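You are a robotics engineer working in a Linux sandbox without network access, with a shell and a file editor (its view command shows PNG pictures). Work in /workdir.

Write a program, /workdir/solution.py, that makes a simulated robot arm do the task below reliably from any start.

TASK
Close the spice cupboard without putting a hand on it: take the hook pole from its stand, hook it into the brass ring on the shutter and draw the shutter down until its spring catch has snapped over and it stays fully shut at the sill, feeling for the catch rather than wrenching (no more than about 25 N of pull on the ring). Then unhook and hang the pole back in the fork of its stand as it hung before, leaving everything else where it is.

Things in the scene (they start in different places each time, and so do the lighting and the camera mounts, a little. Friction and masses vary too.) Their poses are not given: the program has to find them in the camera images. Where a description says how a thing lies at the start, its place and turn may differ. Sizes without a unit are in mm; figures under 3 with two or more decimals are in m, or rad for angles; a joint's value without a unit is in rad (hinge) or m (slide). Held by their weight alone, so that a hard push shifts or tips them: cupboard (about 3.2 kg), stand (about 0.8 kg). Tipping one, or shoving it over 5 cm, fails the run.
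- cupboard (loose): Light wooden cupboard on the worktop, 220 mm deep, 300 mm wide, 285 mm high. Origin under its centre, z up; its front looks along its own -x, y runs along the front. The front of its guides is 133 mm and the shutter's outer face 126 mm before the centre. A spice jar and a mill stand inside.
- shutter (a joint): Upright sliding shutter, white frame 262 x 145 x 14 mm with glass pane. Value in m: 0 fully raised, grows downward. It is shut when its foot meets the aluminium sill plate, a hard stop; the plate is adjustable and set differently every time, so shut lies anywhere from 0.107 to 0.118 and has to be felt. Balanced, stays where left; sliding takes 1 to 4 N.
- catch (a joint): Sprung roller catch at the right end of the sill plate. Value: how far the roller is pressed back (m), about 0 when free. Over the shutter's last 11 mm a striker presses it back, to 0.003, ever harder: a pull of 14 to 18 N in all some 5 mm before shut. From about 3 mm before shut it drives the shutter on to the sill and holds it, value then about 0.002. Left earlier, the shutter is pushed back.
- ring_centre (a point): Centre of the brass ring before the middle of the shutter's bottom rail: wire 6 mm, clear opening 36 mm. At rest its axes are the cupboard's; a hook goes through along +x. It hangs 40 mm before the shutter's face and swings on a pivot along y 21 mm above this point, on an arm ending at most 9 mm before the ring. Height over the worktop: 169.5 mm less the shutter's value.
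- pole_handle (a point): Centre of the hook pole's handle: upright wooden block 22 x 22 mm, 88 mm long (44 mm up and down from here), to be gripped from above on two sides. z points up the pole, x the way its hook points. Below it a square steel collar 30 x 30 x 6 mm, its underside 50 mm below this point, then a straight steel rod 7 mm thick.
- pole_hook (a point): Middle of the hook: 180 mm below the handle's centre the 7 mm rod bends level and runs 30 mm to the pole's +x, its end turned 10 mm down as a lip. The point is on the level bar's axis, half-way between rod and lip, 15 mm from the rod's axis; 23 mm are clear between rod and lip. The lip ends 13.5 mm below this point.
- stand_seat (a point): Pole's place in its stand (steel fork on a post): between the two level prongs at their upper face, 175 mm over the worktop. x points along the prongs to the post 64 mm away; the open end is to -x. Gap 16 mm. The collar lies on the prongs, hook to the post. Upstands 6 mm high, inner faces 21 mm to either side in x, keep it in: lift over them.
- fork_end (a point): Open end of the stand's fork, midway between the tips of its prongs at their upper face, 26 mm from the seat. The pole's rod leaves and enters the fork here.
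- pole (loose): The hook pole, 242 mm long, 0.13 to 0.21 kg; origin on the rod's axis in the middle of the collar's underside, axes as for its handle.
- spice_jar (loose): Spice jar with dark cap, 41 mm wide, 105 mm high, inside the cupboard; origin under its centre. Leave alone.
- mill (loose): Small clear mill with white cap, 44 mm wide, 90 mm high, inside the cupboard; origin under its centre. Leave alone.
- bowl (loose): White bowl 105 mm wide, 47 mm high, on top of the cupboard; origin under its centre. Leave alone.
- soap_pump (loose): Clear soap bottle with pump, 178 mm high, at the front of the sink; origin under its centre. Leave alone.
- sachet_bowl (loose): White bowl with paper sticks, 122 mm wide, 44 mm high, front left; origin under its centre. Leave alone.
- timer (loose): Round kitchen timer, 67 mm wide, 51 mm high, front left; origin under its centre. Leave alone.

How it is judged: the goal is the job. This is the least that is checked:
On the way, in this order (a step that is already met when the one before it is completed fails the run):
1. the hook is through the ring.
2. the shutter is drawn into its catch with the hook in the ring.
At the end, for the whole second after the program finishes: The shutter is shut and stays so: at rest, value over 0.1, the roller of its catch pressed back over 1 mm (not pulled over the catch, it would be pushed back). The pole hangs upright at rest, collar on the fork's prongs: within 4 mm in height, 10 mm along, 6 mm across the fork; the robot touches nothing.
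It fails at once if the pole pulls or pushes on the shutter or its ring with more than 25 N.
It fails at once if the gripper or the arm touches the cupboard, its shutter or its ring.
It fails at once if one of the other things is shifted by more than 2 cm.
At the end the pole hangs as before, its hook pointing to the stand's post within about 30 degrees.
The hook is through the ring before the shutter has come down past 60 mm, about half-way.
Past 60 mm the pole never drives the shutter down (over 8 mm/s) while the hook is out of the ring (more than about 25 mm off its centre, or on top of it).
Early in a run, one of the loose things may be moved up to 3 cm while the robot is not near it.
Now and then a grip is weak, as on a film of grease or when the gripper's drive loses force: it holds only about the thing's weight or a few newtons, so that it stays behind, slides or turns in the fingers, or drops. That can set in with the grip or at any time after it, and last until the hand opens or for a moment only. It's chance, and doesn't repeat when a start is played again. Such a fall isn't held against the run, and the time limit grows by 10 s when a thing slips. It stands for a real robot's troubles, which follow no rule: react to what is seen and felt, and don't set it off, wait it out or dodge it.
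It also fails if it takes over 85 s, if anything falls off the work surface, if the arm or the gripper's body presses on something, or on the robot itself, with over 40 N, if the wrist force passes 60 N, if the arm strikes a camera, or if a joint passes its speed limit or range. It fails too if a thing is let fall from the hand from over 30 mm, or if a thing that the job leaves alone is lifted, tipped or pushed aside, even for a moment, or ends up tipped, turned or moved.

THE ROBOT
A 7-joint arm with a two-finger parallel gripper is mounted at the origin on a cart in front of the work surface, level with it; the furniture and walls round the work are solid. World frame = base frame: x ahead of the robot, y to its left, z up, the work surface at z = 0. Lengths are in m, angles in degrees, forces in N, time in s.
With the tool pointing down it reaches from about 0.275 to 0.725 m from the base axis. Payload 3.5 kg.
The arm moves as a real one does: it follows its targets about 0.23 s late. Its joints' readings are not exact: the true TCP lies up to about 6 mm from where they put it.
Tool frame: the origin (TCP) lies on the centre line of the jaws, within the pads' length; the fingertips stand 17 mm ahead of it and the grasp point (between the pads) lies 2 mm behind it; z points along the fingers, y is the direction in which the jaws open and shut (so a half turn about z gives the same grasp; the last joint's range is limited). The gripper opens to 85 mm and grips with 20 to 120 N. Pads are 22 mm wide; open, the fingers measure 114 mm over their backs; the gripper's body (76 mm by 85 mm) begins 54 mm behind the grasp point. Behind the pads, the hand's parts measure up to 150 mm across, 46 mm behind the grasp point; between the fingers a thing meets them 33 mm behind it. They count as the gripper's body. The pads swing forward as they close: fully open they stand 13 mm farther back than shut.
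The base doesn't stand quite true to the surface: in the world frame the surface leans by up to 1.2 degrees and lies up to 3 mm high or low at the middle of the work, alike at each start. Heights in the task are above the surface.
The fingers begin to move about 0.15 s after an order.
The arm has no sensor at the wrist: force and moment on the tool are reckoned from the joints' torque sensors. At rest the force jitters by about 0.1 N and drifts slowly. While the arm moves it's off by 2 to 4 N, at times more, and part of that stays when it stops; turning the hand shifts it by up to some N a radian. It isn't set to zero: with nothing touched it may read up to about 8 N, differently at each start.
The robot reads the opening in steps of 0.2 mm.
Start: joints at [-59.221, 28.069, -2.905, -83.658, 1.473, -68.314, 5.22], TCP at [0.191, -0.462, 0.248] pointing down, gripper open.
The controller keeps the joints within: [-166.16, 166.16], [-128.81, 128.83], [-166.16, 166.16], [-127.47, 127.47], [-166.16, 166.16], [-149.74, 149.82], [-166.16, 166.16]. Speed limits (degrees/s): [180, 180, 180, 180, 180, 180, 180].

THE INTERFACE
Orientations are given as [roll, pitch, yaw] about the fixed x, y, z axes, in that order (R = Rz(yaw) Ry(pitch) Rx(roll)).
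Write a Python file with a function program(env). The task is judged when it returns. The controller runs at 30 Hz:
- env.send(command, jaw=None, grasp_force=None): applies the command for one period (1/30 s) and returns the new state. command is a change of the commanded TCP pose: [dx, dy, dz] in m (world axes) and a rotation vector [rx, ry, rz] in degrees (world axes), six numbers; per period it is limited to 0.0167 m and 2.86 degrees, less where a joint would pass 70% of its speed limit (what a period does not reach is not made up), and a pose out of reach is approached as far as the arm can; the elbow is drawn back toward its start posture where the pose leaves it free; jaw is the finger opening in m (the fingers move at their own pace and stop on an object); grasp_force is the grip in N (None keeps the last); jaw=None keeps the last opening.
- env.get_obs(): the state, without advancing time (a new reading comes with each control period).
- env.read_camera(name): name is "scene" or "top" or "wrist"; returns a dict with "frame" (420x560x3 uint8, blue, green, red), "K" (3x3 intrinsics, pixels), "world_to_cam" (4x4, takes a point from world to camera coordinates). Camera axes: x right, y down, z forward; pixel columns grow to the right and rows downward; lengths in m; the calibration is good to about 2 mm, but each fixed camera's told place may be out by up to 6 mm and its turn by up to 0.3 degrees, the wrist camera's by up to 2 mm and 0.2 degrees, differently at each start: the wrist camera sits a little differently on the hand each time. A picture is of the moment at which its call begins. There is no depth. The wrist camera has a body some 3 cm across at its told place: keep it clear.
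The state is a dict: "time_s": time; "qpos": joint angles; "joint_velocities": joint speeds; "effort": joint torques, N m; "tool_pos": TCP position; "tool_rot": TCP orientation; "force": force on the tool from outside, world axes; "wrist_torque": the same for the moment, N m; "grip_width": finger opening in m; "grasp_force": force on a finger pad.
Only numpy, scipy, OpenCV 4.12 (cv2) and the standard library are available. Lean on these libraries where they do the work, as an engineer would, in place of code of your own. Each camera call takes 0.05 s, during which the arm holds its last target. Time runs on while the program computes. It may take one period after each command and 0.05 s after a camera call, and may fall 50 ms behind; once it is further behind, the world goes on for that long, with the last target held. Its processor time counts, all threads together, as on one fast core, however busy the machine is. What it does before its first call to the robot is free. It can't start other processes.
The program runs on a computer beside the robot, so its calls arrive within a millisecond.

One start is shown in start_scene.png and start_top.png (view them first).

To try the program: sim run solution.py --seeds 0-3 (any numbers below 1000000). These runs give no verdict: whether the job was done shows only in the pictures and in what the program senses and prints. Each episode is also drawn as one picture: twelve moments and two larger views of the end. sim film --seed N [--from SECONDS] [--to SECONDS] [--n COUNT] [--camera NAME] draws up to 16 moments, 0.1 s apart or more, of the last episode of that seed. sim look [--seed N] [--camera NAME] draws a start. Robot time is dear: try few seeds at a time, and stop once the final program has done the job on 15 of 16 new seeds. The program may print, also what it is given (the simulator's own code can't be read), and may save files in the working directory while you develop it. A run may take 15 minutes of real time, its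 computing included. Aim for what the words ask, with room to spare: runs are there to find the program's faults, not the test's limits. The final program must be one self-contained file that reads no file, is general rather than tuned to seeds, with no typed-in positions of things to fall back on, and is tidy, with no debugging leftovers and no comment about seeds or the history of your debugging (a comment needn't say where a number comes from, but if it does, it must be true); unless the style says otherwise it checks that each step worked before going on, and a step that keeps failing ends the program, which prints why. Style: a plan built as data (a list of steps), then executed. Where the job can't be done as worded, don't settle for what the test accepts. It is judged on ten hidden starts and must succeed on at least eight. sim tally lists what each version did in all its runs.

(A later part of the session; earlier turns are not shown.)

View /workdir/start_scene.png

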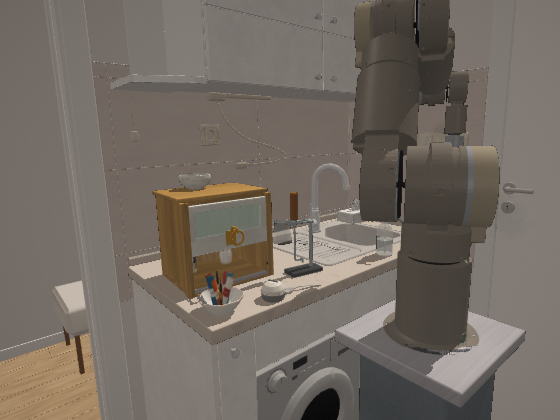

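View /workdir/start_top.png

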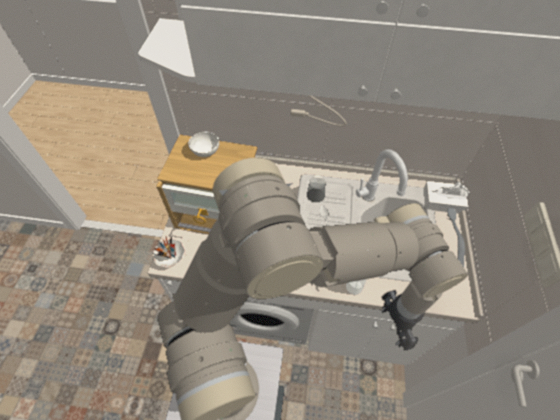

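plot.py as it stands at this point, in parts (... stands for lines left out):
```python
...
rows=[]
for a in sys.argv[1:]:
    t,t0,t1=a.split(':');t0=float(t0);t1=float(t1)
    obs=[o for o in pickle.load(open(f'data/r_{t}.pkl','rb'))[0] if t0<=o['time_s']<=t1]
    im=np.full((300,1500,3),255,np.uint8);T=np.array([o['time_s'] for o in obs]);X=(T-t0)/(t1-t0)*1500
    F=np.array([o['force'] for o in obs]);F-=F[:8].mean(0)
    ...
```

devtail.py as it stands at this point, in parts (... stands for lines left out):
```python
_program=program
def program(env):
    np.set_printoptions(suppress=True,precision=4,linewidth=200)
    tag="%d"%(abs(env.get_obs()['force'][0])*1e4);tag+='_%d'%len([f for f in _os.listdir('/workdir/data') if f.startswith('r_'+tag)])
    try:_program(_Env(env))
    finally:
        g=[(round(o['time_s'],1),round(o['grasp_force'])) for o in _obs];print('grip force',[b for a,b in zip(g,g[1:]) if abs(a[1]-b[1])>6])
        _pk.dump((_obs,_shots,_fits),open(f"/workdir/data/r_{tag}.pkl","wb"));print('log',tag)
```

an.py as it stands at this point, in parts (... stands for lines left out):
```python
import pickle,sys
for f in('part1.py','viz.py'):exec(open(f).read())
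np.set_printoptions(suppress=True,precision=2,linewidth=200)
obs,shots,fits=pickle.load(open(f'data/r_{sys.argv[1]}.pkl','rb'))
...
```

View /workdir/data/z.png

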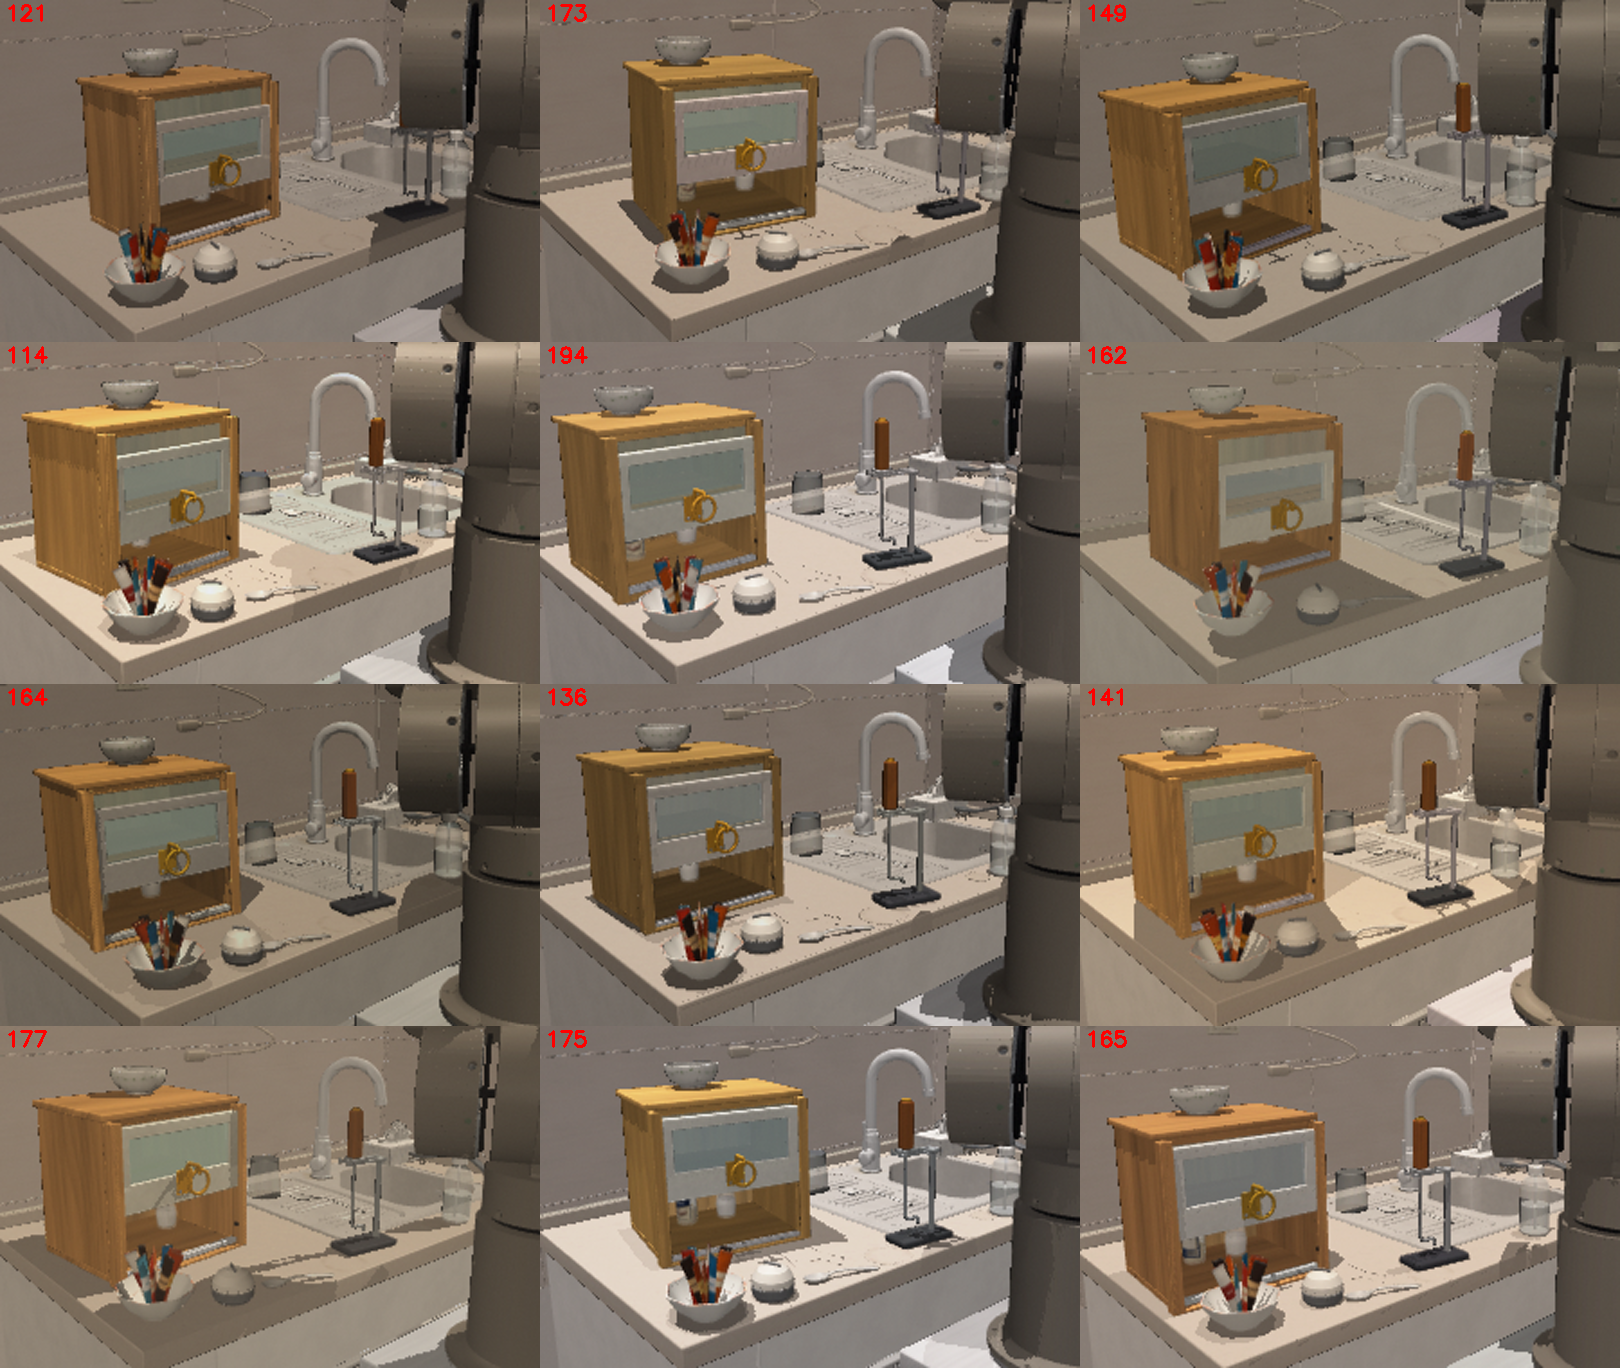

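```bash
cd /workdir; cat > t2.py <<'E'
import pickle,time,glob
for f in('part1.py','part2.py','viz.py'):exec(open(f).read())
np.set_printoptions(suppress=True,linewidth=200)
GR=pose(z=.068,roll=180)
RUNS=[]
for t in '858_0 20379_0 59403_0 2164_1 11988_0 32284_0 44169_0 37183_0 12270_0 48269_0 5630_0 16134_0 20048_0'.split():
    obs,shots,fits=pickle.load(open(f'data/r_{t}.pkl','rb'))
    R=[];last={}
    for k,(n,o,c) in enumerate(shots):
        for i,m,T,q in fits:
            if i<=k and q>.65:last[m]=T
        if n=='wrist' and o['grasp_force']>30 and not(t=='20048_0' and k<13):
            tool=pose(*o['tool_pos'],*o['tool_rot'])
            R.append((View(c,screens(o)),tool,[(SHUTTER,last['SHUTTER']),(STAND,last['STAND'])]))
    RUNS.append((t,R))
def sc(m,T,vs,oth):
    J,st=all_profiles(m,T,vs,oth);return (st*np.exp(-.5*(PROFILE/.8)**2)).max(1).mean()
def mk(p):return Model('p',boxes=[(-15, 15, -15, 15, 0, 6)], posts=[(-p['hx'], p['hx'], -11,11, 8, 92)],
             tubes=[((11, -8, p['f']), (11, 8, p['f']), 0), ((0, 0, 0), (0, 0, -130), 3.5),
                    ((0, 0, -130), (30, 0, -130), 3.5), ((30, 0, -130), (30, 0, -140), 3.5)],
             arcs=[((0, 0, p['z1']), 2, p['r1'], 0, 180), ((0, 0, p['z0']), 2, p['r0'], 0, 60), ((30, 0, -130), 2, 3.5, 0, 60)])
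def glob_fit(m,v,tool,oth):
    starts=[tool@pose(z=z,pitch=pitch)@np.linalg.inv(GR) for pitch in span(21,3) for z in(-.006,.006,.018,.03)]
    T=search(m,starts,[v],grid(span(0.006,0.001),span(0.002,0.001),span(0.006,0.0015)),oth)
    return refine(m,T,[v],T,[3,2,6,.5,2,1],oth)[0]
def report(m):
    for t,R in RUNS:
        G=np.array([apply(np.linalg.inv(tool)@glob_fit(m,v,tool,oth),[0,0,-.13])*1e3-[0,0,198] for v,tool,oth in R])
        print(t.ljust(8),'z',G[:,2].round(1),'\n         x',G[:,0].round(1))
if __name__=='__main__':
    D=[]
    for t,R in RUNS:
        for v,tool,oth in R[1:12:4]:
            T=tool@np.linalg.inv(GR);T=search(POLE,[T@pose(z=.068)@pose(pitch=p)@pose(z=-.068) for p in span(2,1)],[v],grid(span(.004,.0005),span(.002,.001),[0]),oth)
            D.append((v,refine(POLE,T,[v],T,[3,2,1,.5,2,1],oth)[0],oth))
    def ev(m):return np.mean([sc(m,refine(m,T,[v],T,[3,2,1,.5,2,1],oth)[0],[v],oth) for v,T,oth in D])
    p=dict(hx=7,f=9,z1=98,r1=8.75,z0=94,r0=8.75);best=ev(mk(p));print(best)
    for step in(1,.5):
        for k in p:
            for sg in(1,-1):
                while True:
                    q=dict(p);q[k]+=sg*step*(.25 if k[0]=='r' else 1);e=ev(mk(q))
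                    if e>best+1e-3:best,p=e,q
                    else:break
        print(round(best,3),p)
    report(mk(p))
E
time python3 t2.py
```

```text
0.7261447113364459
0.767 {'hx': 7, 'f': 11, 'z1': 97, 'r1': 8.5, 'z0': 94, 'r0': 8.75}
0.767 {'hx': 7, 'f': 11, 'z1': 97, 'r1': 8.5, 'z0': 94, 'r0': 8.75}
858_0    z [-1.1 -0.7 -0.6 -0.5 -0.7 -0.8 -1.  -0.5 -0.7 -0.6 -1.  -1.1] 
         x [0.7 0.2 1.7 2.  1.9 1.8 1.8 2.  1.8 1.8 0.3 0.3]
20379_0  z [-1.5 -1.5 -1.7 -1.5 -1.5 -1.9 -1.6 -1.6 -1.5 -1.5 -1.6] 
         x [ 0.1  0.3  0.1  0.1  0.5 -0.2  0.2 -0.2  0.1  0.3  0.2]
59403_0  z [-0.3  0.1  0.1  0.1  0.3  0.3  0.2  0.4  0.4  0.3  0.2  0. ] 
         x [0.7 0.7 1.8 1.8 2.  1.9 2.  1.8 1.9 1.7 0.6 0.6]
2164_1   z [-0.6 -0.3 -0.4 -0.6 -0.4 -0.3 -0.2 -0.2 -0.1 -0.3 -0.2 -0.5 -0.3] 
         x [2.2 2.1 0.9 0.9 0.7 1.6 1.8 2.1 1.4 1.4 2.1 0.7 2. ]
11988_0  z [-2.7 -2.6 -2.5 -2.  -1.9 -2.  -1.9 -1.8 -1.9 -2.  -2.7 -2.5 -2.6] 
         x [0.4 0.4 0.1 1.3 1.6 1.3 1.6 1.7 1.3 1.3 0.3 0.  0.4]
32284_0  z [-3.2 -3.1 -3.1 -2.8 -3.1 -3.2 -3.2 -3.2 -3.  -3.3 -3.2 -3.3 -2.9] 
         x [0.8 0.6 1.1 1.6 1.6 1.2 1.8 1.8 1.6 1.4 0.8 0.9 0.9]
44169_0  z [-0.6 -0.6 -0.5 -1.  -0.9 -0.6 -0.7 -0.6 -0.7 -0.7 -0.7 -0.7 -0.4] 
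         x [ 0.2 -0.2 -0.2 -0.7 -0.8 -0.9 -0.9 -0.6 -1.2 -0.6 -0.  -0.1 -0.3]
37183_0  z [-2.6 -2.5 -2.9 -2.7 -2.8 -2.8 -2.7 -2.8 -2.6 -2.9 -2.9 -2.9 -2.4] 
         x [ 0.9  0.7 -0.1  0.9  0.9  1.1  1.   1.3  0.6  0.8 -0.2 -0.2  0.7]
12270_0  z [-1.4 -1.3 -1.5 -1.3 -2.  -1.5 -1.5 -1.6 -1.4 -1.7 -1.2 -1.4 -1.3] 
         x [1.9 1.8 1.1 1.4 0.4 1.4 1.6 1.9 1.6 1.6 1.  1.  2. ]
48269_0  z [-1.1 -0.9 -0.8 -1.1 -1.1 -0.9 -0.8 -0.8 -1.  -1.1 -1.  -0.8 -0.8] 
         x [ 0.   0.3 -0.3  0.1 -0.4  0.8  0.9  1.1  0.6 -0.1 -0.3 -0.5  0.4]
5630_0   z [-1.1 -1.  -0.8  0.2  0.1 -0.1 -0.1  0.  -0.   0.  -1.  -0.9 -1.1] 
         x [ 0.1 -0.1 -0.2  1.3  1.3  0.9  1.3  1.9  1.4  1.3  0.1 -0.3 -0. ]
16134_0  z [-0.6 -0.8 -0.8 -0.3 -0.1  0.  -0.3 -0.1 -0.2 -0.2 -0.8 -0.6 -0.5] 
         x [-0.2 -0.3  0.1  0.1  0.2 -0.1 -0.1  0.1 -0.2 -0.1 -0.1  0.4 -0.1]
20048_0  z [1.8 2.2 2.  1.6 1.9 2.2 2.3 2.2 2.3 2.4 2.5 2.4 2.5 1.7 3.  2.9 2.8] 
         x [-0.2 -0.  -0.4 -0.8 -1.2 -0.4  1.2  0.4  0.3 -0.   0.2  0.6 -0.2  0.3  0.7  0.6  0.7]

real	0m40.300s
user	0m40.197s
sys	0m0.648s
```

```bash
cd /workdir; cat > solution.py <<'E'
"""Close the spice cupboard with the hook pole, then hang the pole back in its stand.

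Things are found by colour in a first survey, then located by fitting the edges of simple
models to wrist-camera pictures just before they are used.  The job itself is PLAN, the list
of steps at the end of this file.  Poses are 4x4 matrices; units are m, degrees, N and s.
"""
import itertools
from collections import Counter, deque, namedtuple

import cv2
import numpy as np
from scipy.ndimage import gaussian_filter1d, maximum_filter1d
from scipy.spatial.transform import Rotation

cv2.setNumThreads(1)
MM = 1e-3


class StepFailed(Exception):
    """A step's check did not hold; the message says why."""


class PoleLost(StepFailed):
    """The pole has dropped out of the hand."""


def check(condition, complaint):
    if not condition:
        raise StepFailed(complaint)


# ---------------------------------------------------------------- poses

def pose(x=0.0, y=0.0, z=0.0, roll=0.0, pitch=0.0, yaw=0.0):
    T = np.eye(4)
    T[:3, :3] = Rotation.from_euler("xyz", [roll, pitch, yaw], degrees=True).as_matrix()
    T[:3, 3] = x, y, z
    return T


def apply(T, points):
    return np.asarray(points) @ T[:3, :3].T + T[:3, 3]


def offset(frame, T):
    """Where T's origin lies in the given frame."""
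    return apply(np.linalg.inv(frame), T[:3, 3])


def turn_of(T):
    """Rotation vector of a pose, in degrees."""
    return Rotation.from_matrix(T[:3, :3]).as_rotvec(degrees=True)


def shifted(T, shift):
    """The pose moved along the world's axes."""
    return pose(*shift) @ T


def grid(*axes):
    return np.stack(np.meshgrid(*axes, indexing="ij"), -1).reshape(-1, len(axes))


def span(half, step):
    n = round(half / step)
    return np.arange(-n, n + 1) * step


def unit(v):
    return v / (np.linalg.norm(v, axis=-1, keepdims=True) + 1e-12)


# ---------------------------------------------------------------- models

class Model:
    """A rigid thing as points on its edges and as boxes that hide what is behind them.

    Given in mm: boxes and posts as (x0, x1, y0, y1, z0, z1), of posts only the upright edges
    counting; tubes as (start, end, radius); arcs as (centre, axis index, radius, wire radius,
    degrees to either side of the next axis).
    """

    def __init__(self, name, boxes=(), posts=(), tubes=(), arcs=()):
        self.name, self._rows, solids = name, [], []
        for box in (*boxes, *posts):
            sides = np.reshape(box, (3, 2))
            solids.append(sides + [0.4, -0.4])
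            for a, b in itertools.combinations(itertools.product(*sides), 2):
                differs = np.not_equal(a, b)
                if differs.sum() == 1 and (box in boxes or differs[2]):
                    self._add_line(a, b, 0)
        for a, b, radius in tubes:
            solids.append(np.c_[np.minimum(a, b) - 0.6 * radius, np.maximum(a, b) + 0.6 * radius])
            self._add_line(a, b, radius)
        for centre, axis, radius, wire, extent in arcs:
            for angle in np.radians(np.arange(6 - extent, extent, 12)):
                c, s = np.cos(angle), np.sin(angle)
                point = centre + radius * np.roll([0, c, s], axis)
                self._add(point, np.roll([0, -s, c], axis), wire)
        rows = np.array(self._rows)
        self.points, self.tangents, self.radii = rows[:, :3] * MM, rows[:, 3:6], rows[:, 6:] * MM
        self.low, self.high = np.moveaxis(solids, 2, 0) * MM

    def _add(self, point, tangent, radius):
        self._rows += [[*point, *tangent, side] for side in {radius, -radius}]

    def _add_line(self, a, b, radius):
        along = np.subtract(b, a)
        count = min(int(np.linalg.norm(along) / 3.5), 24)
        for k in range(count):
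            self._add(a + along * (k + 0.5) / count, unit(along), radius)

    def hides(self, T, points, eye):
        """Which of the world points this model, placed at T, hides from the eye."""
        to_model = np.linalg.inv(T)
        start = apply(to_model, points)[:, None]
        ray = apply(to_model, eye) - start + 1e-12
        t0, t1 = (self.low - start) / ray, (self.high - start) / ray
        enter, leave = np.minimum(t0, t1).max(2), np.maximum(t0, t1).min(2)
        return ((enter < leave) & (leave > 0) & (enter < 1)).any(1)

    def distance(self, T, points):
        """Distance of world points from this model placed at T."""
        p = apply(np.linalg.inv(T), points)[..., None, :]
        return np.linalg.norm(p - p.clip(self.low, self.high), axis=-1).min(-1)


# Origin under the collar: collar; handle; its foot, rod, bar and lip; cap and tip of the hook.
POLE = Model("pole", boxes=[(-15, 15, -15, 15, 0, 6)], posts=[(-7, 7, -11, 11, 8, 92)],
             tubes=[((11, -8, 11), (11, 8, 11), 0), ((0, 0, 0), (0, 0, -130), 3.5),
                    ((0, 0, -130), (30, 0, -130), 3.5), ((30, 0, -130), (30, 0, -140), 3.5)],
             arcs=[((0, 0, 97), 2, 8.5, 0, 180), ((0, 0, 94), 2, 8.75, 0, 60),
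                   ((30, 0, -130), 2, 3.5, 0, 60)])
# Origin at the seat: prongs, their bridge, foot; post.
STAND = Model("stand", boxes=[(-26, 70, 8, 14, -4, 0), (-26, 70, -14, -8, -4, 0),
                              (58, 70, -14, 14, -4, 0), (-25, 95, -30, 30, -175, -166)],
              tubes=[((64, 0, -166), (64, 0, -8), 6)])
# Origin at the ring's centre: frame; the stretch of the guides that is beside the shutter
# however far down it is; the ring's arm; ring.
SHUTTER = Model("shutter", boxes=[(40, 54, -131, 131, -43, 102)],
                posts=[(33, 37, 126, 145, -50, 100), (33, 37, -145, -126, -50, 100)],
                tubes=[((2, 0, 21), (36, 0, 21), 4)], arcs=[((0, 0, 0), 0, 21, 3, 180)])
# Room to keep out of: round the ring, from its centre; the cupboard, from the worktop below it.
RING_ROOM = Model("ring", boxes=[(-9, 40, -24, 24, -30, 30)])
CUPBOARD = Model("cupboard", boxes=[(33, 56, -145, 145, 0, 272), (56, 276, -150, 150, 0, 285)])
# Origin at the TCP: a finger, from the face of its pad outward; the hand's body.
FINGER = Model("finger", boxes=[(-12, 12, 1, 16, -25, 19), (-20, 20, 4, 50, -70, -18)])
HAND = Model("hand", boxes=[(-40, 35, -75, 75, -125, -88)])

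SEAT_HEIGHT = 0.175
RING_RAISED = 0.1695        # the ring's height when the shutter's value is 0
BAR_DEPTH = 0.130           # the hook's bar under the pole's origin
CAP_TOP = np.array([0, 0, 0.098])
HANDLE_AXIS = grid([0], [0], [0.03, 0.05, 0.07])
RING_BRASS = np.r_[[(0, 0.021 * np.cos(a), 0.021 * np.sin(a)) for a in np.arange(10) * np.pi / 5],
                   grid([0.01, 0.02, 0.03], [0], [0.021])]
# Rod, hook, collar and fingertips, in the pole's frame.
POLE_OUTLINE = np.r_[grid([0], [0], np.arange(-0.13, 0, 0.008)),
                     grid([0.015, 0.03], [0], [-0.13, -0.14]),
                     grid(span(0.014, 0.014), span(0.014, 0.014), [0.002]),
                     grid([0], [-0.04, 0.04], [0.05])]


# ---------------------------------------------------------------- vision

PROFILE_STEP = 0.5
PROFILE = span(14, PROFILE_STEP)    # px across an edge
GOOD_MATCH = 0.62


class View:
    """A picture in logarithmic colour, where shadows leave the hue alone."""

    def __init__(self, shot, screens=()):
        self.P = shot["K"] @ shot["world_to_cam"][:3]
        self.eye = np.linalg.inv(shot["world_to_cam"])[:3, 3]
        self.size = np.array(shot["frame"].shape[1::-1])
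        self.screens = screens
        b, g, r = cv2.split(cv2.log(cv2.GaussianBlur(np.float32(shot["frame"]), (0, 0), 0.6) + 8))
        self.warmth, self.yellow = r - b, 2 * g - r - b
        self.colour = cv2.merge([(b + g + r) / 3, self.warmth, self.yellow])

    def project(self, points):
        h = points @ self.P[:, :3].T + self.P[:, 3]
        return h[..., :2] / h[..., 2:], h[..., 2]

    def stands_out(self, channel, points, size):
        """How much the channel stands out, at each world point, in spots narrower than size px."""
        spots = cv2.morphologyEx(cv2.blur(channel, (3, 3)), cv2.MORPH_TOPHAT, np.ones((size, size)))
        spots = np.pad(cv2.GaussianBlur(spots, (0, 0), 2), 1)
        uv = (self.project(points)[0] + 1.5).clip(0, self.size + 1).astype(int)
        return spots[uv[..., 1], uv[..., 0]]


def edge_profiles(model, T, view, others):
    """Look for image edges across each visible edge point of the model placed at T.

    Returns how far each point moves across its edge (px) for a change of T in T's own axes
    (m, rad), and the edge strength (0 to 1) at each offset in PROFILE.
    """
    points, tangents = apply(T, model.points), model.tangents @ T[:3, :3].T
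    points = points + model.radii * unit(np.cross(tangents, points - view.eye))
    uv, depth = view.project(points)
    seen = (depth > 0.03) & (uv > 4).all(1) & (uv < view.size - 5).all(1)
    for screen, place in [(model, T), *others, *view.screens]:
        seen[seen] = ~screen.hides(place, points[seen], view.eye)
    if not seen.any():
        return np.zeros((0, 6)), np.zeros((0, len(PROFILE)))
    points, tangents, uv, depth = points[seen], tangents[seen], uv[seen], depth[seen]

    to_px = (view.P[:2, :3] - uv[:, :, None] * view.P[2, :3]) / depth[:, None, None]
    along = unit(np.einsum("nij,nj->ni", to_px, tangents))
    across = along[:, ::-1] * [1, -1]
    pull = np.einsum("ni,nij->nj", across, to_px)
    jacobian = np.c_[pull @ T[:3, :3], np.cross(points - T[:3, 3], pull) @ T[:3, :3]]

    line = uv[:, None] + across[:, None] * PROFILE[:, None]
    colours = np.mean([cv2.remap(view.colour, np.float32(line + k * along[:, None]), None,
                                 cv2.INTER_LINEAR, borderMode=cv2.BORDER_REPLICATE)
                       for k in (-1.5, 0, 1.5)], 0)
    slope = np.linalg.norm(gaussian_filter1d(colours, 1.0, axis=1, order=1), axis=2) / PROFILE_STEP
    crest = slope == maximum_filter1d(slope, 3, axis=1)
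    return jacobian, crest * slope ** 2 / (slope ** 2 + 0.05 ** 2)


def all_profiles(model, T, views, others):
    parts = zip(*(edge_profiles(model, T, view, others) for view in views))
    return [np.concatenate(part) for part in parts]


def best_of(scored):
    return max(scored, key=lambda entry: entry[0])[1]


def search(model, starts, views, shifts, others=()):
    """The pose that best lies on image edges, of all starts moved by all shifts (own axes)."""
    def scored(T):
        jacobian, strength = all_profiles(model, T, views, others)
        soft = gaussian_filter1d(strength, 2.5, axis=1)
        soft -= soft.mean(1, keepdims=True)
        index = np.rint((jacobian[:, :3] @ shifts.T - PROFILE[0]) / PROFILE_STEP).astype(int)
        score = np.take_along_axis(soft, index.clip(0, len(PROFILE) - 1), 1).sum(0)
        return score.max(), T @ pose(*shifts[score.argmax()])

    return best_of(map(scored, starts))


def refine(model, T, views, prior, slack, others=()):
    """Pull the model on to the nearest image edges, and check that it then lies on them.

    slack is how far the prior pose may be out (mm and degrees, own axes).
    """
    stiffness = np.diag(1 / np.r_[np.multiply(slack[:3], MM), np.radians(slack[3:])] ** 2)
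    for reach in (2.5, 1.5, 1.0):
        jacobian, strength = all_profiles(model, T, views, others)
        check(len(jacobian) > 40, f"the {model.name} is out of sight")
        to_prior = np.linalg.inv(T) @ prior
        to_prior = np.r_[to_prior[:3, 3], np.radians(turn_of(to_prior))]
        step = np.zeros(6)
        for _ in range(8):
            near = strength * np.exp(-0.5 * ((PROFILE - (jacobian @ step)[:, None]) / reach) ** 2)
            total = near.sum(1) + 1e-9
            weighted = jacobian.T * (0.25 * total / (total + 0.3))
            step = np.linalg.solve(weighted @ jacobian + stiffness,
                                   weighted @ (near @ PROFILE / total) + stiffness @ to_prior)
        T = T @ pose(*step[:3], *np.degrees(step[3:]))
    match = np.mean(near.max(1) > 0.25)
    check(match > GOOD_MATCH, f"the {model.name} is not seen where it was expected")
    return T


def locate(model, guess, views, slack, others=(), radius=0):
    """Pose of a thing near the guess; a radius widens the search over the worktop."""
    starts = [guess @ pose(x, y) for x, y in grid(*[span(radius, 0.015)] * 2)]
    shifts = grid(span(0.008, 0.002), span(0.008, 0.002), span(slack[2] * MM, 0.003))
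    return refine(model, search(model, starts, views, shifts, others), views, guess, slack, others)


def within_reach(step, heights):
    places = grid(np.arange(0.25, 0.73, step), span(0.45, step), heights)
    return places[np.hypot(places[:, 0], places[:, 1]) < 0.73]


def seen_twice(scores):
    """Product of the two best of several pictures' scores."""
    return np.sort(scores, 0)[-2:].prod(0)


def find_ring(views, overview):
    """Pose of the ring, from where the pictures show brass in its shape."""
    def scored(places, yaw):
        points = places[:, None] + apply(pose(yaw=yaw), RING_BRASS)
        *brass, afar = [v.stands_out(v.yellow, points, 21).mean(1) for v in (*views, overview)]
        score = seen_twice(brass) * afar
        return score.max(), pose(*places[score.argmax()], yaw=yaw)

    rough = scored(within_reach(0.008, np.arange(0.11, 0.175, 0.01)), 0)[1]
    nearby = rough[:3, 3] + grid(*[span(0.015, 0.003)] * 3)
    rough = best_of(scored(nearby, yaw) for yaw in span(20, 20))
    starts = [pose(*rough[:3, 3], yaw=yaw) for yaw in span(36, 3)]
    rough = search(SHUTTER, starts, views, grid(*[span(0.006, 0.003)] * 3))
    return locate(SHUTTER, rough, views, [20, 20, 12, 1, 1, 10])


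def find_seat(views, overview):
    """Pose of the stand's seat, from the pole's brass cap on its brown handle."""
    places = within_reach(0.003, [SEAT_HEIGHT])
    cap = seen_twice([v.stands_out(v.yellow, places + CAP_TOP, 41) for v in views])
    handle = overview.stands_out(overview.warmth, places[:, None] + HANDLE_AXIS, 15).mean(1)
    place = places[np.argmax(cap * (handle + 0.3))]
    starts, pole = [pose(*place, yaw=yaw) for yaw in np.arange(0, 360, 8)], [(POLE, pose(*place))]
    rough = search(STAND, starts, views, grid(*[span(0.008, 0.002)] * 2, [0]), pole)
    return locate(STAND, rough, views, [20, 20, 3, 1, 1, 10], pole)


# ---------------------------------------------------------------- motion

RATE = 30


def curve(start, goal, via=None):
    """Path from start to goal as a function of 0..1, bent toward the point via."""
    a, c = start[:3, 3], goal[:3, 3]
    b = (a + c) / 2 if via is None else via
    turn = Rotation.from_matrix(goal[:3, :3] @ start[:3, :3].T).as_rotvec()

    def at(s):
        T = np.eye(4)
        T[:3, :3] = cv2.Rodrigues(turn * s)[0] @ start[:3, :3]
        T[:3, 3] = (1 - s) ** 2 * a + 2 * s * (1 - s) * b + s ** 2 * c
        return T
    return at


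def length_of(poses):
    return np.linalg.norm(np.diff([T[:3, 3] for T in poses], axis=0), axis=1).sum()


class Arm:
    """Smooth moves, force readings and wrist pictures."""

    def __init__(self, env):
        self.env = env
        self.state = env.get_obs()
        self.target = self.pose
        self.opening = self.grip_force = None
        self.readings = deque([self.state["force"]], maxlen=RATE)

    @property
    def pose(self):
        return pose(*self.state["tool_pos"], *self.state["tool_rot"])

    def force(self, count=2):
        """Mean of the last force readings, bias included."""
        return np.mean(list(self.readings)[-count:], 0)

    def bump(self, limit):
        """A test for the force having changed by more than limit from what it is now."""
        start = self.force(5)
        return lambda: np.linalg.norm(self.force(3) - start) > limit

    def tick(self, target):
        turn = turn_of(target @ np.linalg.inv(self.target))
        command = np.r_[target[:3, 3] - self.target[:3, 3], turn]
        self.state = self.env.send(command, jaw=self.opening, grasp_force=self.grip_force)
        self.target = target
        self.readings.append(self.state["force"])

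    def wait(self, seconds):
        for _ in range(round(seconds * RATE)):
            self.tick(self.target)

    def wait_for_rest(self, reading, tolerance):
        self.wait(0.3)
        for _ in range(RATE):
            before = self.state[reading]
            self.wait(2 / RATE)
            if np.linalg.norm(self.state[reading] - before) < tolerance:
                break

    def follow(self, path, speed, stop=None, turn_speed=70):
        """Run along a path, easing in and out; returns False if stop() ended it early."""
        poses = [path(s) for s in np.linspace(0, 1, 7)]
        angle = np.linalg.norm(turn_of(poses[-1] @ np.linalg.inv(poses[0])))
        cruise = max(1, round(RATE * max(length_of(poses) / speed, angle / turn_speed)))
        pace = np.convolve(np.ones(cruise), np.hanning(int(np.clip(speed * 80, 5, 16))))
        for s in np.cumsum(pace) / pace.sum():
            if stop and stop():
                return False
            self.tick(path(s))
        return True

    def move(self, goal, speed, stop=None, via=None):
        arrived = self.follow(curve(self.target, goal, via), speed, stop)
        self.settle()
        return arrived

    def settle(self):
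        """Wait until the arm stands, and take where it stands as its target."""
        self.wait_for_rest("tool_pos", 0.15 * MM)
        self.target = self.pose

    def jaws(self, opening, force=None):
        self.opening, self.grip_force = opening, force
        self.wait_for_rest("grip_width", 0.3 * MM)

    def look(self):
        """A wrist picture that knows where the hand blocks its sight."""
        T, half = self.pose, self.state["grip_width"] / 2
        screens = [(HAND, T), (FINGER, T @ pose(y=half)), (FINGER, T @ pose(y=-half, yaw=180))]
        return View(self.env.read_camera("wrist"), screens)


# ---------------------------------------------------------------- the job

SURVEY = [pose(0.30, y, 0.44, pitch=-22) @ pose(roll=180) for y in (-0.14, -0.01, 0.12)]

GRASP = pose(z=0.068, roll=180)     # the TCP in the pole's frame: deep, but clear of the palm
HOVER = 0.085                       # the hand over its grasp: clear of pole and cupboard
OPENING = 0.042                     # keeps the fingers narrow beside the cupboard
GRIP_FORCE, FIRM_GRIP_FORCE = 70, 120

# The pole in the seat's frame: just over the upstands; and with its collar higher than the
# cupboard, which may stand close to the fork's end, while its hook is still under the prongs.
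LOOSE, LIFTED = pose(z=0.014), pose(z=0.114)

FAR, NEAR, HOOKED = 0.085, 0.052, 0.018     # the rod before the ring
THREADING, BEARING = 0.005, -0.0145         # the bar over the ring's centre
CARRYING_HEIGHT = 0.13                      # the bar over the worktop
BEFORE_CATCH, LOWEST = 0.087, 0.120         # shutter values
CATCH_PULL, PULL_LIMIT = 4.5, 17            # on top of what the sliding takes


class Job:
    """What is known of the scene, and the actions that the plan is made of."""

    def __init__(self, env):
        self.env, self.arm = env, Arm(env)
        self.ring = self.seat = self.pole = None    # poses in the world
        self.grip = None                            # the held pole in the tool's frame
        self.skew = 0                               # the hook's angle to the ring's axis
        self.sliding_force = None                   # upward force reading just before the catch
        self.ring_at_catch = None
        self.shut = False

    # -- looking

    def held_pole(self):
        return self.arm.pose @ self.grip

    def shutter_value(self):
        return RING_RAISED - SEAT_HEIGHT - offset(self.seat, self.ring)[2]

    def see_grip(self):
        """Find the pole in the fingers, tightening them if it has slipped; returns the picture."""
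        self.mind_grip()
        view, tool = self.arm.look(), self.arm.pose
        others = [(SHUTTER, self.ring), (STAND, self.seat)]
        starts = [tool @ pose(z=z, pitch=pitch) @ np.linalg.inv(GRASP)
                  for pitch in span(21, 3) for z in (-0.006, 0.006, 0.018, 0.03)]
        shifts = grid(span(0.006, 0.001), span(0.002, 0.001), span(0.006, 0.0015))
        T = search(POLE, starts, [view], shifts, others)
        T = refine(POLE, T, [view], T, [3, 2, 6, 0.5, 2, 1], others)
        if self.grip is not None:
            slip = np.linalg.norm(offset(self.held_pole() @ pose(z=-BAR_DEPTH), T @ pose(z=-BAR_DEPTH)))
            if slip > 0.004:
                print(f"the pole has slipped {slip / MM:.0f} mm in the fingers")
                self.arm.grip_force = FIRM_GRIP_FORCE
        self.grip = np.linalg.inv(tool) @ T
        return view

    def see_ring(self, views, drawn=0, radius=0):
        """Find the ring again, expecting it to have been drawn down by that much."""
        slack = [30, 30, 9 if drawn else 3, 0.5, 0.5, 4]
        others = [(POLE, self.held_pole()), (STAND, self.seat)]
        self.ring = locate(SHUTTER, self.ring @ pose(z=-drawn), views, slack, others, radius)

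    def see_drawn_ring(self):
        view = self.see_grip()
        self.see_ring([view], drawn=-self.hook_from(HOOKED, BEARING)[2])

    def see_stand(self, view, pole):
        self.seat = locate(STAND, self.seat, [view], [10, 10, 1, 0.5, 0.5, 3], [(POLE, pole)], 0.015)

    def see_hanging_pole(self, views):
        stand = [(STAND, self.seat)]
        starts = [self.seat @ pose(yaw=yaw) for yaw in span(24, 6)]
        rough = search(POLE, starts, views, grid(*[span(0.008, 0.002)] * 2, [0]), stand)
        self.pole = locate(POLE, rough, views, [5, 4, 1, 1, 1, 8], stand)

    # -- moving the pole

    def mind_grip(self):
        """Stop if the pole is gone; tighten the fingers if their force sags."""
        if self.arm.state["grip_width"] < 0.016:
            raise PoleLost("the pole has left the hand")
        if self.arm.state["grasp_force"] < 0.88 * GRIP_FORCE:
            self.arm.grip_force = FIRM_GRIP_FORCE

    def take_pole_along(self, path, speed, stop=None):
        to_tool = np.linalg.inv(self.grip)

        def watch():
            self.mind_grip()
            return stop and stop()

        arrived = self.arm.follow(lambda s: path(s) @ to_tool, speed, watch, turn_speed=60)
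        self.arm.settle()
        return arrived

    def move_pole(self, goal, speed, stop=None):
        return self.take_pole_along(curve(self.arm.target @ self.grip, goal), speed, stop)

    def creep_down(self, frame, speed, distance, stop):
        """Go down the frame's axis until stop(); returns whether that came within the distance."""
        for _ in range(round(distance / speed * RATE)):
            self.mind_grip()
            if stop():
                return True
            self.arm.tick(shifted(self.arm.target, -frame[:3, 2] * speed / RATE))
        return False

    def clearance(self, poses):
        """Least distance of the pole and the fingertips from stand and cupboard, at each pose."""
        points = np.array([apply(T, POLE_OUTLINE) for T in poses])
        under_ring = self.ring @ pose(z=self.shutter_value() - RING_RAISED)
        things = (STAND, self.seat), (RING_ROOM, self.ring), (CUPBOARD, under_ring)
        return np.min([model.distance(T, points) for model, T in things], (0, 2))

    def carry(self, goal):
        """Take the pole to the goal on a curve that keeps off the stand and the cupboard."""
        start = self.arm.target @ self.grip
        stations = (1 - np.cos(np.linspace(0, np.pi, 18)[1:-1])) / 2

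        def cost(path):
            poses = [path(s) for s in stations]
            return length_of(poses) + 5 * np.mean(np.exp(-self.clearance(poses) / 0.008))

        middle = (start[:3, 3] + goal[:3, 3]) / 2
        bends = grid(span(0.105, 0.035), span(0.12, 0.06), [0])
        self.take_pole_along(min((curve(start, goal, middle + b) for b in bends), key=cost), 0.15)

    def outside_fork(self):
        """The lifted pole past the fork's open end, where it has most room."""
        poses = [self.seat @ LIFTED @ pose(x=-x) for x in np.arange(0.033, 0.048, 0.002)]
        return poses[self.clearance(poses).argmax()]

    def at_ring(self, distance, height=THREADING):
        """The pole with its rod that far before the ring, its bar that high over the centre."""
        return self.ring @ pose(z=height + BAR_DEPTH, yaw=self.skew) @ pose(x=-distance)

    def hook_from(self, distance, height=THREADING):
        """How far the hook is from where at_ring would put it."""
        bar = pose(z=-BAR_DEPTH)
        return offset(self.at_ring(distance, height) @ bar, self.held_pole() @ bar)

    def choose_skew(self):
        """Hook straight in, or as little askew as keeps the pole off a stand before the ring."""
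        fall = LOWEST - self.shutter_value()
        stations = [*grid(np.linspace(HOOKED, FAR, 7), [THREADING]),
                    *grid(np.linspace(HOOKED, NEAR, 4), [THREADING - fall]), (HOOKED, BEARING - fall)]
        room = {}
        for self.skew in sorted(span(45, 7.5), key=abs):
            points = np.array([apply(self.at_ring(*at), POLE_OUTLINE) for at in stations])
            room[self.skew] = min(STAND.distance(self.seat, points).min(), 0.014)
        self.skew = max(room, key=room.get)

    # -- actions

    def survey(self):
        arm, views = self.arm, []
        for place in SURVEY:
            arm.move(place, 0.25, via=np.r_[arm.target[:2, 3], place[2, 3]])
            views.append(arm.look())
        overview = View(self.env.read_camera("scene"))
        self.ring, self.seat = find_ring(views, overview), find_seat(views, overview)

    def sight_pole(self):
        arm, views = self.arm, []
        arm.opening = OPENING
        for x, y in ((-0.03, -0.04), (0, 0)):
            arm.move(self.seat @ pose(x, y, HOVER) @ GRASP, 0.2)
            views.append(arm.look())
        self.seat = locate(STAND, self.seat, views, [30, 30, 3, 1, 1, 10], [(POLE, self.seat)], 0.03)
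        self.see_hanging_pole(views)

    def grasp(self):
        arm = self.arm
        arm.follow(curve(arm.target, self.pole @ pose(z=0.05) @ GRASP), 0.1)
        check(arm.move(self.pole @ GRASP, 0.06, arm.bump(10)), "the fingers struck something")
        arm.jaws(0, GRIP_FORCE)
        check(0.018 < arm.state["grip_width"] < 0.025, "the handle is not square between the pads")
        self.see_grip()

    def lift(self):
        for height, speed in ((LOOSE, 0.04), (LIFTED, 0.12)):
            self.move_pole(self.seat @ height, speed)
            view = self.see_grip()
            check(abs(offset(self.seat @ height, self.held_pole())[2]) < 0.004,
                  "the pole has stayed behind")
            check(self.arm.grip_force == GRIP_FORCE, "the grip is weak")
        self.see_stand(view, self.held_pole())

    def leave_fork(self):
        check(self.move_pole(self.outside_fork(), 0.05, self.arm.bump(6)), "the pole struck something")

    def aim_at_ring(self):
        self.choose_skew()
        self.carry(self.at_ring(FAR))
        views = [self.see_grip()]
        self.see_ring(views, radius=0.03)
        for _ in range(3):
            self.move_pole(self.at_ring(NEAR), 0.06)
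            self.see_ring(views + [self.see_grip()])
            if np.abs(self.hook_from(NEAR)).max() < 0.003:
                return
        raise StepFailed("the hook does not stay in line with the ring")

    def hook_in(self):
        check(self.move_pole(self.at_ring(HOOKED), 0.04, self.arm.bump(6)), "the hook struck something")
        self.see_grip()
        ahead, aside, above = self.hook_from(HOOKED)
        check(max(abs(ahead), abs(aside)) < 0.005 and -0.022 < above < 0.006,
              "the hook is not through the ring")

    def draw_down(self):
        travel = BEFORE_CATCH - self.shutter_value()
        if travel > 0:
            self.move_pole(self.at_ring(HOOKED, BEARING + 0.003), 0.04)
            self.move_pole(self.at_ring(HOOKED, BEARING - travel), 0.03, self.arm.bump(10))
            self.see_drawn_ring()
            check(abs(self.hook_from(HOOKED, BEARING)[2]) < 0.006, "the shutter has not followed the hook")

    def meet_catch(self):
        recent = deque(maxlen=RATE * 2 // 3)

        def felt():
            recent.append(self.arm.force()[2])
            return recent[-1] > min(recent) + CATCH_PULL

        check(self.creep_down(self.ring, 0.006, 0.05, felt), "the catch was not felt")
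        self.sliding_force = min(recent)
        self.arm.wait(0.3)
        self.see_drawn_ring()
        self.ring_at_catch = self.ring

    def pull_over_catch(self):
        """Feel the pull rise to its crest, fall away at the snap, and rise again on the sill."""
        pulls = []

        def on_sill():
            pulls.append(self.arm.force()[2] - self.sliding_force)
            trough = min(pulls[np.argmax(pulls):])
            snapped = trough < max(pulls) - 6
            return pulls[-1] > (trough + 3 if snapped else PULL_LIMIT)

        check(self.creep_down(self.ring, 0.003, 0.03, on_sill), "the sill was not felt")

    def ease_off(self):
        """Take the pull off the ring and see that the shutter stays down."""
        drawn = -self.hook_from(HOOKED, BEARING)[2]
        self.move_pole(self.held_pole() @ pose(z=THREADING - BEARING), 0.04)
        self.see_ring([self.see_grip()], drawn)
        gained = -offset(self.ring_at_catch, self.ring)[2]
        check(gained > 0.005 and self.shutter_value() > 0.1, "the shutter has not stayed shut")
        self.shut = True

    def unhook(self):
        if np.abs(self.hook_from(HOOKED)[1:]).max() > 0.004:
            self.move_pole(self.at_ring(HOOKED), 0.03)
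            self.see_grip()
            check(abs(self.hook_from(HOOKED)[2]) < 0.005, "the hook does not rise off the ring")
        check(self.move_pole(self.at_ring(NEAR), 0.04, self.arm.bump(6)), "the hook is caught")
        self.see_grip()
        check(self.hook_from(NEAR)[0] < 0.008, "the hook is still in the ring")
        rise = CARRYING_HEIGHT - (RING_RAISED - self.shutter_value())
        self.move_pole(self.at_ring(NEAR + 0.004, rise), 0.1)

    def aim_at_fork(self):
        self.carry(self.outside_fork())
        for _ in range(3):
            self.see_stand(self.see_grip(), self.held_pole())
            goal = self.outside_fork()
            if (np.abs(offset(goal, self.held_pole())) < [0.006, 0.002, 0.003]).all():
                return
            self.move_pole(goal, 0.04)
        raise StepFailed("the rod does not stay in line with the fork")

    def enter_fork(self):
        check(self.move_pole(self.seat @ LIFTED, 0.05, self.arm.bump(6)), "the pole struck the stand")
        self.see_stand(self.see_grip(), self.held_pole())
        check(np.abs(offset(self.seat, self.held_pole())[:2]).max() < 0.005,
              "the pole is not over its seat")

    def set_down(self):
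        arm = self.arm
        if offset(self.seat @ LOOSE, self.held_pole())[2] > 0.005:
            self.move_pole(self.seat @ LOOSE, 0.1)
            self.see_stand(self.see_grip(), self.held_pole())
        self.move_pole(self.seat @ pose(z=0.005), 0.03)
        rest = arm.force(5)[2]
        if not self.creep_down(self.seat, 0.004, 0.012, lambda: arm.force()[2] > rest + 3):
            self.see_grip()
            check(offset(self.seat, self.held_pole())[2] < 0.004, "the collar has not met the prongs")
        arm.tick(shifted(arm.target, [0, 0, 0.0005]))

    def let_go(self):
        arm = self.arm
        arm.jaws(OPENING)
        check(arm.state["grip_width"] > 0.03, "the fingers have not opened")
        self.grip = None
        height = max(arm.target[2, 3], (self.seat @ pose(z=HOVER) @ GRASP)[2, 3])
        arm.move(shifted(arm.target, [0, 0, height - arm.target[2, 3]]), 0.12)

    def check_hanging(self):
        view = self.arm.look()
        self.see_stand(view, self.seat)
        self.see_hanging_pole([view])
        miss = np.linalg.inv(self.seat) @ self.pole
        check((np.abs(miss[:3, 3]) < [0.008, 0.005, 0.004]).all() and np.linalg.norm(turn_of(miss)) < 15,
              "the pole does not hang squarely in the fork")


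# ---------------------------------------------------------------- the plan

# When a step's check fails, its undo actions are run and the plan goes on from retry_from.
# Closing steps are left out once the shutter is shut.
Step = namedtuple("Step", "action retry_from undo closing", defaults=((), False))
PLAN = [
    Step(Job.survey, retry_from=Job.survey),
    Step(Job.sight_pole, retry_from=Job.survey),
    Step(Job.grasp, retry_from=Job.sight_pole, undo=[Job.let_go]),
    Step(Job.lift, retry_from=Job.sight_pole, undo=[Job.set_down, Job.let_go]),
    Step(Job.leave_fork, retry_from=Job.leave_fork, closing=True),
    Step(Job.aim_at_ring, retry_from=Job.aim_at_ring, closing=True),
    Step(Job.hook_in, retry_from=Job.aim_at_ring, undo=[Job.unhook], closing=True),
    Step(Job.draw_down, retry_from=Job.aim_at_ring, undo=[Job.unhook], closing=True),
    Step(Job.meet_catch, retry_from=Job.aim_at_ring, undo=[Job.unhook], closing=True),
    Step(Job.pull_over_catch, retry_from=Job.ease_off, closing=True),
    Step(Job.ease_off, retry_from=Job.hook_in, closing=True),
    Step(Job.unhook, retry_from=Job.unhook),
    Step(Job.aim_at_fork, retry_from=Job.aim_at_fork),
    Step(Job.enter_fork, retry_from=Job.aim_at_fork, undo=[Job.leave_fork]),
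    Step(Job.set_down, retry_from=Job.set_down),
    Step(Job.let_go, retry_from=Job.let_go),
    Step(Job.check_hanging, retry_from=Job.sight_pole),
]
AFTER_DROP = Step(None, retry_from=Job.sight_pole, undo=[Job.let_go])
MAX_TRIES = 3


def recovery(step):
    """The steps that remain to be done after this one has failed."""
    resume = [planned.action for planned in PLAN].index(step.retry_from)
    return [step._replace(action=action) for action in step.undo] + PLAN[resume:]


def program(env):
    job, todo, failures = Job(env), list(PLAN), Counter()
    while todo:
        step = todo.pop(0)
        if step.closing and job.shut:
            continue
        try:
            step.action(job)
        except StepFailed as why:
            name = step.action.__name__
            failures[name] += 1
            print(f"{name}: {why}")
            if failures[name] == MAX_TRIES:
                print(f"giving up: {name} failed {MAX_TRIES} times")
                return
            todo = recovery(AFTER_DROP if isinstance(why, PoleLost) else step)
    print("done: the shutter is shut and the pole hangs in its stand")
E
python3 - <<'E'
s=open('/workdir/solution.py').read()
# after a re-hang the pole is lifted and set down again without leaving the fork
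s=s.replace("Step(Job.unhook, retry_from=Job.unhook),\n    Step(Job.aim_at_fork, retry_from=Job.aim_at_fork),\n    Step(Job.enter_fork, retry_from=Job.aim_at_fork, undo=[Job.leave_fork]),","Step(Job.unhook, retry_from=Job.unhook, closing=True),\n    Step(Job.aim_at_fork, retry_from=Job.aim_at_fork, closing=True),\n    Step(Job.enter_fork, retry_from=Job.aim_at_fork, undo=[Job.leave_fork], closing=True),")
s=s.replace("closing=True","errand=True").replace('undo closing"','undo errand"').replace("if step.closing and job.shut:","if step.errand and job.only_rehang:")
s=s.replace("# Closing steps are left out once the shutter is shut.","# The errand to the cupboard is left out if the pole is taken again only to hang it better.")
s=s.replace("        self.shut = False\n","        self.shut = self.only_rehang = False\n")
s=s.replace("        arm = self.arm\n        arm.follow(curve(arm.target, self.pole @ pose(z=0.05)","        arm, self.only_rehang = self.arm, self.shut\n        arm.follow(curve(arm.target, self.pole @ pose(z=0.05)")
open('/workdir/solution.py','w').write(s)
E
cat > devtail.py <<'E'

import pickle as _pk, os as _os
_fits=[];_obs=[];_shots=[]
_names={id(POLE):'POLE',id(STAND):'STAND',id(SHUTTER):'SHUTTER'}
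def _show(T): return "%s %s"%((T[:3,3]*1e3).round(1),Rotation.from_matrix(T[:3,:3]).as_euler('xyz',degrees=True).round(1))
_refine=refine
def refine(model,T,views,prior,slack,others=()):
    global GOOD_MATCH
    g=GOOD_MATCH;GOOD_MATCH=-1
    try:T=_refine(model,T,views,prior,slack,others)
    finally:GOOD_MATCH=g
    J,st=all_profiles(model,T,views,others);m=np.mean((st*np.exp(-.5*PROFILE**2)).max(1)>.25)
    print('   %.1f'%_obs[-1]['time_s'],'locate',_names[id(model)],_show(T),'d',_show(np.linalg.inv(prior)@T),'m %.2f'%m)
    _fits.append((len(_shots)-1,_names[id(model)],T,m))
    check(m>g,f"the {model.name} is not seen where it was expected")
    return T
def _wrap(name,after):
    f=getattr(Job,name)
    def g(s,*a,**k):
        r=f(s,*a,**k);after(s,*a);return r
    setattr(Job,name,g)
_wrap('choose_skew',lambda s:print('     skew',s.skew,'seat in ring',(offset(s.ring,s.seat)*1e3).round()))
_wrap('see_drawn_ring',lambda s:print('     miss',(s.hook_from(HOOKED,BEARING)*1e3).round(1),'value %.4f'%s.shutter_value()))
_tpa=Job.take_pole_along
def _t(s,path,speed,stop=None):
    if speed==0.15:print('     carry clearance %.0f'%(s.clearance([path(x) for x in np.linspace(0,1,60)]).min()*1e3))
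    return _tpa(s,path,speed,stop)
Job.take_pole_along=_t
HOOKS={}
def _logged(f):
    def g(job):
        print('%.2f'%job.arm.state['time_s'],f.__name__);n=len(_obs);f(job)
        if f.__name__=='ease_off':print('     gained %.4f value %.4f'%(-offset(job.ring_at_catch,job.ring)[2],job.shutter_value()))
        if f.__name__=='pull_over_catch':print('     crest %.1f'%(max(o['force'][2] for o in _obs[n:])-job.sliding_force),len(_obs)-n)
        if f.__name__=='set_down':print('     touch',(offset(job.seat,job.held_pole())*1e3).round(1))
        if f.__name__=='check_hanging':print('     hangs',_show(np.linalg.inv(job.seat)@job.pole))
        if f.__name__ in HOOKS:HOOKS.pop(f.__name__)(job)
    g.__name__=f.__name__;return g
_L={st.action:_logged(st.action) for st in PLAN}
_m=lambda st:st._replace(action=_L.get(st.action),retry_from=_L[st.retry_from],undo=[_L.get(a) or _logged(a) for a in st.undo])
PLAN=[_m(st) for st in PLAN];AFTER_DROP=_m(AFTER_DROP)
class _Env:
    def __init__(s,e):s.e=e
    def get_obs(s):return s.e.get_obs()
    def send(s,c,**k):
        o=s.e.send(c,**k);_obs.append(dict(o,cmd=np.array(c)));return o
    def read_camera(s,n):
        c=s.e.read_camera(n);_shots.append((n,s.e.get_obs(),c));return c
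_program=program
def program(env):
    np.set_printoptions(suppress=True,precision=4,linewidth=200)
    tag="%d"%(abs(env.get_obs()['force'][0])*1e4);tag+='_%d'%len([f for f in _os.listdir('/workdir/data') if f.startswith('r_'+tag+'_')])
    try:_program(_Env(env))
    finally:
        g=[(round(o['time_s'],1),round(o['grasp_force'])) for o in _obs];print('grip force',[b for a,b in zip(g,g[1:]) if abs(a[1]-b[1])>4])
        q=np.array([o['qpos'] for o in _obs]);print('q',q.min(0).round(),q.max(0).round())
        _pk.dump((_obs,_shots,_fits),open(f"/workdir/data/r_{tag}.pkl","wb"));print('log',tag)
E
sed -i "s/for f in('part1.py','viz.py')/for f in('solution.py','viz.py')/" an.py; sed -i 's/HAND_BODY/HAND/' viz.py
cat solution.py devtail.py > dev.py; sim run dev.py --seeds 26,116,121,149 > data/o2.txt 2>&1; python3 summ.py data/o2.txt
```

```text
seed 26: ran (61.87 s, 4.57 s of it while the program computed)
  : {'wrist_N': 11.07, 'joint_speed': 0.3}
    the pole has slipped 13 mm in the fingers
    lift: the pole has stayed behind
         touch [0.1 0.5 1.3]
         skew -45.0 seat in ring [-60.   3.  48.]
         carry clearance 15
         miss [-1.2  1.3 -1.5] value 0.0856
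         miss [-0.4  2.4 -0.2] value 0.1047
         crest 12.3 95
         gained 0.0090 value 0.1136
         carry clearance 15
         touch [ 0.1  0.1 -0.3]
         hangs [-0.   0.5 -0.3] [ 0.2 -0.2 -1. ]
    done: the shutter is shut and the pole hangs in its stand
    grip force [(14.0, 38), (14.1, 68), (14.4, 14), (15.1, 117), (17.6, 26), (17.6, 0), (24.5, 39), (24.6, 68), (58.6, 0)]
    q [ -61.  -27.   -4. -113.   -9.  -84.  -34.] [ 24.  32.  23. -67.  13. -66.  92.]
    log 20048_1
    min match {'locateSHUTTER': 0.74, 'locateSTAND': 0.93, 'locatePOLE': 0.89}
seed 116: ran (51.08 s, 4.02 s of it while the program computed)
  : {'wrist_N': 10.9, 'joint_speed': 0.36}
         skew -45.0 seat in ring [-56.  -9.  39.]
         carry clearance 15
         miss [ 0.6  0.  -1.1] value 0.0862
         miss [1.2 0.4 0.8] value 0.0987
         crest 12.5 94
         gained 0.0067 value 0.1055
         carry clearance 15
         touch [0.1 0.4 0.5]
         hangs [-0.5  0.9 -0.2] [ 0.2 -0.4  0.1]
    done: the shutter is shut and the pole hangs in its stand
    grip force [(14.4, 39), (14.5, 68), (47.8, 0)]
    q [ -61.  -27.   -8. -113.  -11.  -85.  -34.] [ 26.  32.  23. -67.  13. -65. 127.]
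    log 1886_0
    min match {'locateSHUTTER': 0.78, 'locateSTAND': 0.92, 'locatePOLE': 0.87}
seed 121: ran (56.07 s, 3.97 s of it while the program computed)
  : {'wrist_N': 12.12, 'joint_speed': 0.3}
         skew 0.0 seat in ring [-138. -326.   57.]
         carry clearance 15
         miss [1.6 0.7 0.7] value 0.0869
         miss [2.2 0.6 0.6] value 0.1032
         crest 11.1 93
         gained 0.0097 value 0.1129
         carry clearance 15
         touch [0.4 0.4 0.4]
         hangs [ 0.3  0.6 -0.2] [ 0.  -0.4  0.5]
    done: the shutter is shut and the pole hangs in its stand
    grip force [(15.5, 41), (15.6, 68), (52.8, 0)]
    q [ -61.  -27.  -21. -113.   -9.  -83.  -34.] [ 23.  29.  23. -74.  13. -64.  80.]
    log 20058_0
    min match {'locateSHUTTER': 0.82, 'locateSTAND': 0.92, 'locatePOLE': 0.88}
seed 149: ran (66.01 s, 4.51 s of it while the program computed)
  : {'wrist_N': 10.63, 'joint_speed': 0.3}
    lift: the grip is weak
         touch [0.  0.3 2.6]
         skew 0.0 seat in ring [-139. -356.   38.]
         carry clearance 15
         miss [0.3 0.7 0.3] value 0.0874
         miss [1.5 0.8 0.2] value 0.1058
         crest 11.2 95
         gained 0.0098 value 0.1157
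         carry clearance 15
         touch [ 0.4  0.5 -0.2]
         hangs [ 0.4  0.9 -0.2] [ 0.2 -0.3  0.1]
    done: the shutter is shut and the pole hangs in its stand
    grip force [(14.4, 39), (14.4, 68), (14.8, 56), (14.8, 51), (18.0, 0), (24.9, 39), (25.0, 68), (62.7, 0)]
    q [ -61.  -27.  -23. -113.   -9.  -84.  -34.] [ 31.  30.  23. -70.  13. -62.  86.]
    log 6909_0
4 run
    min match {'locateSHUTTER': 0.79, 'locateSTAND': 0.92, 'locatePOLE': 0.91}
```

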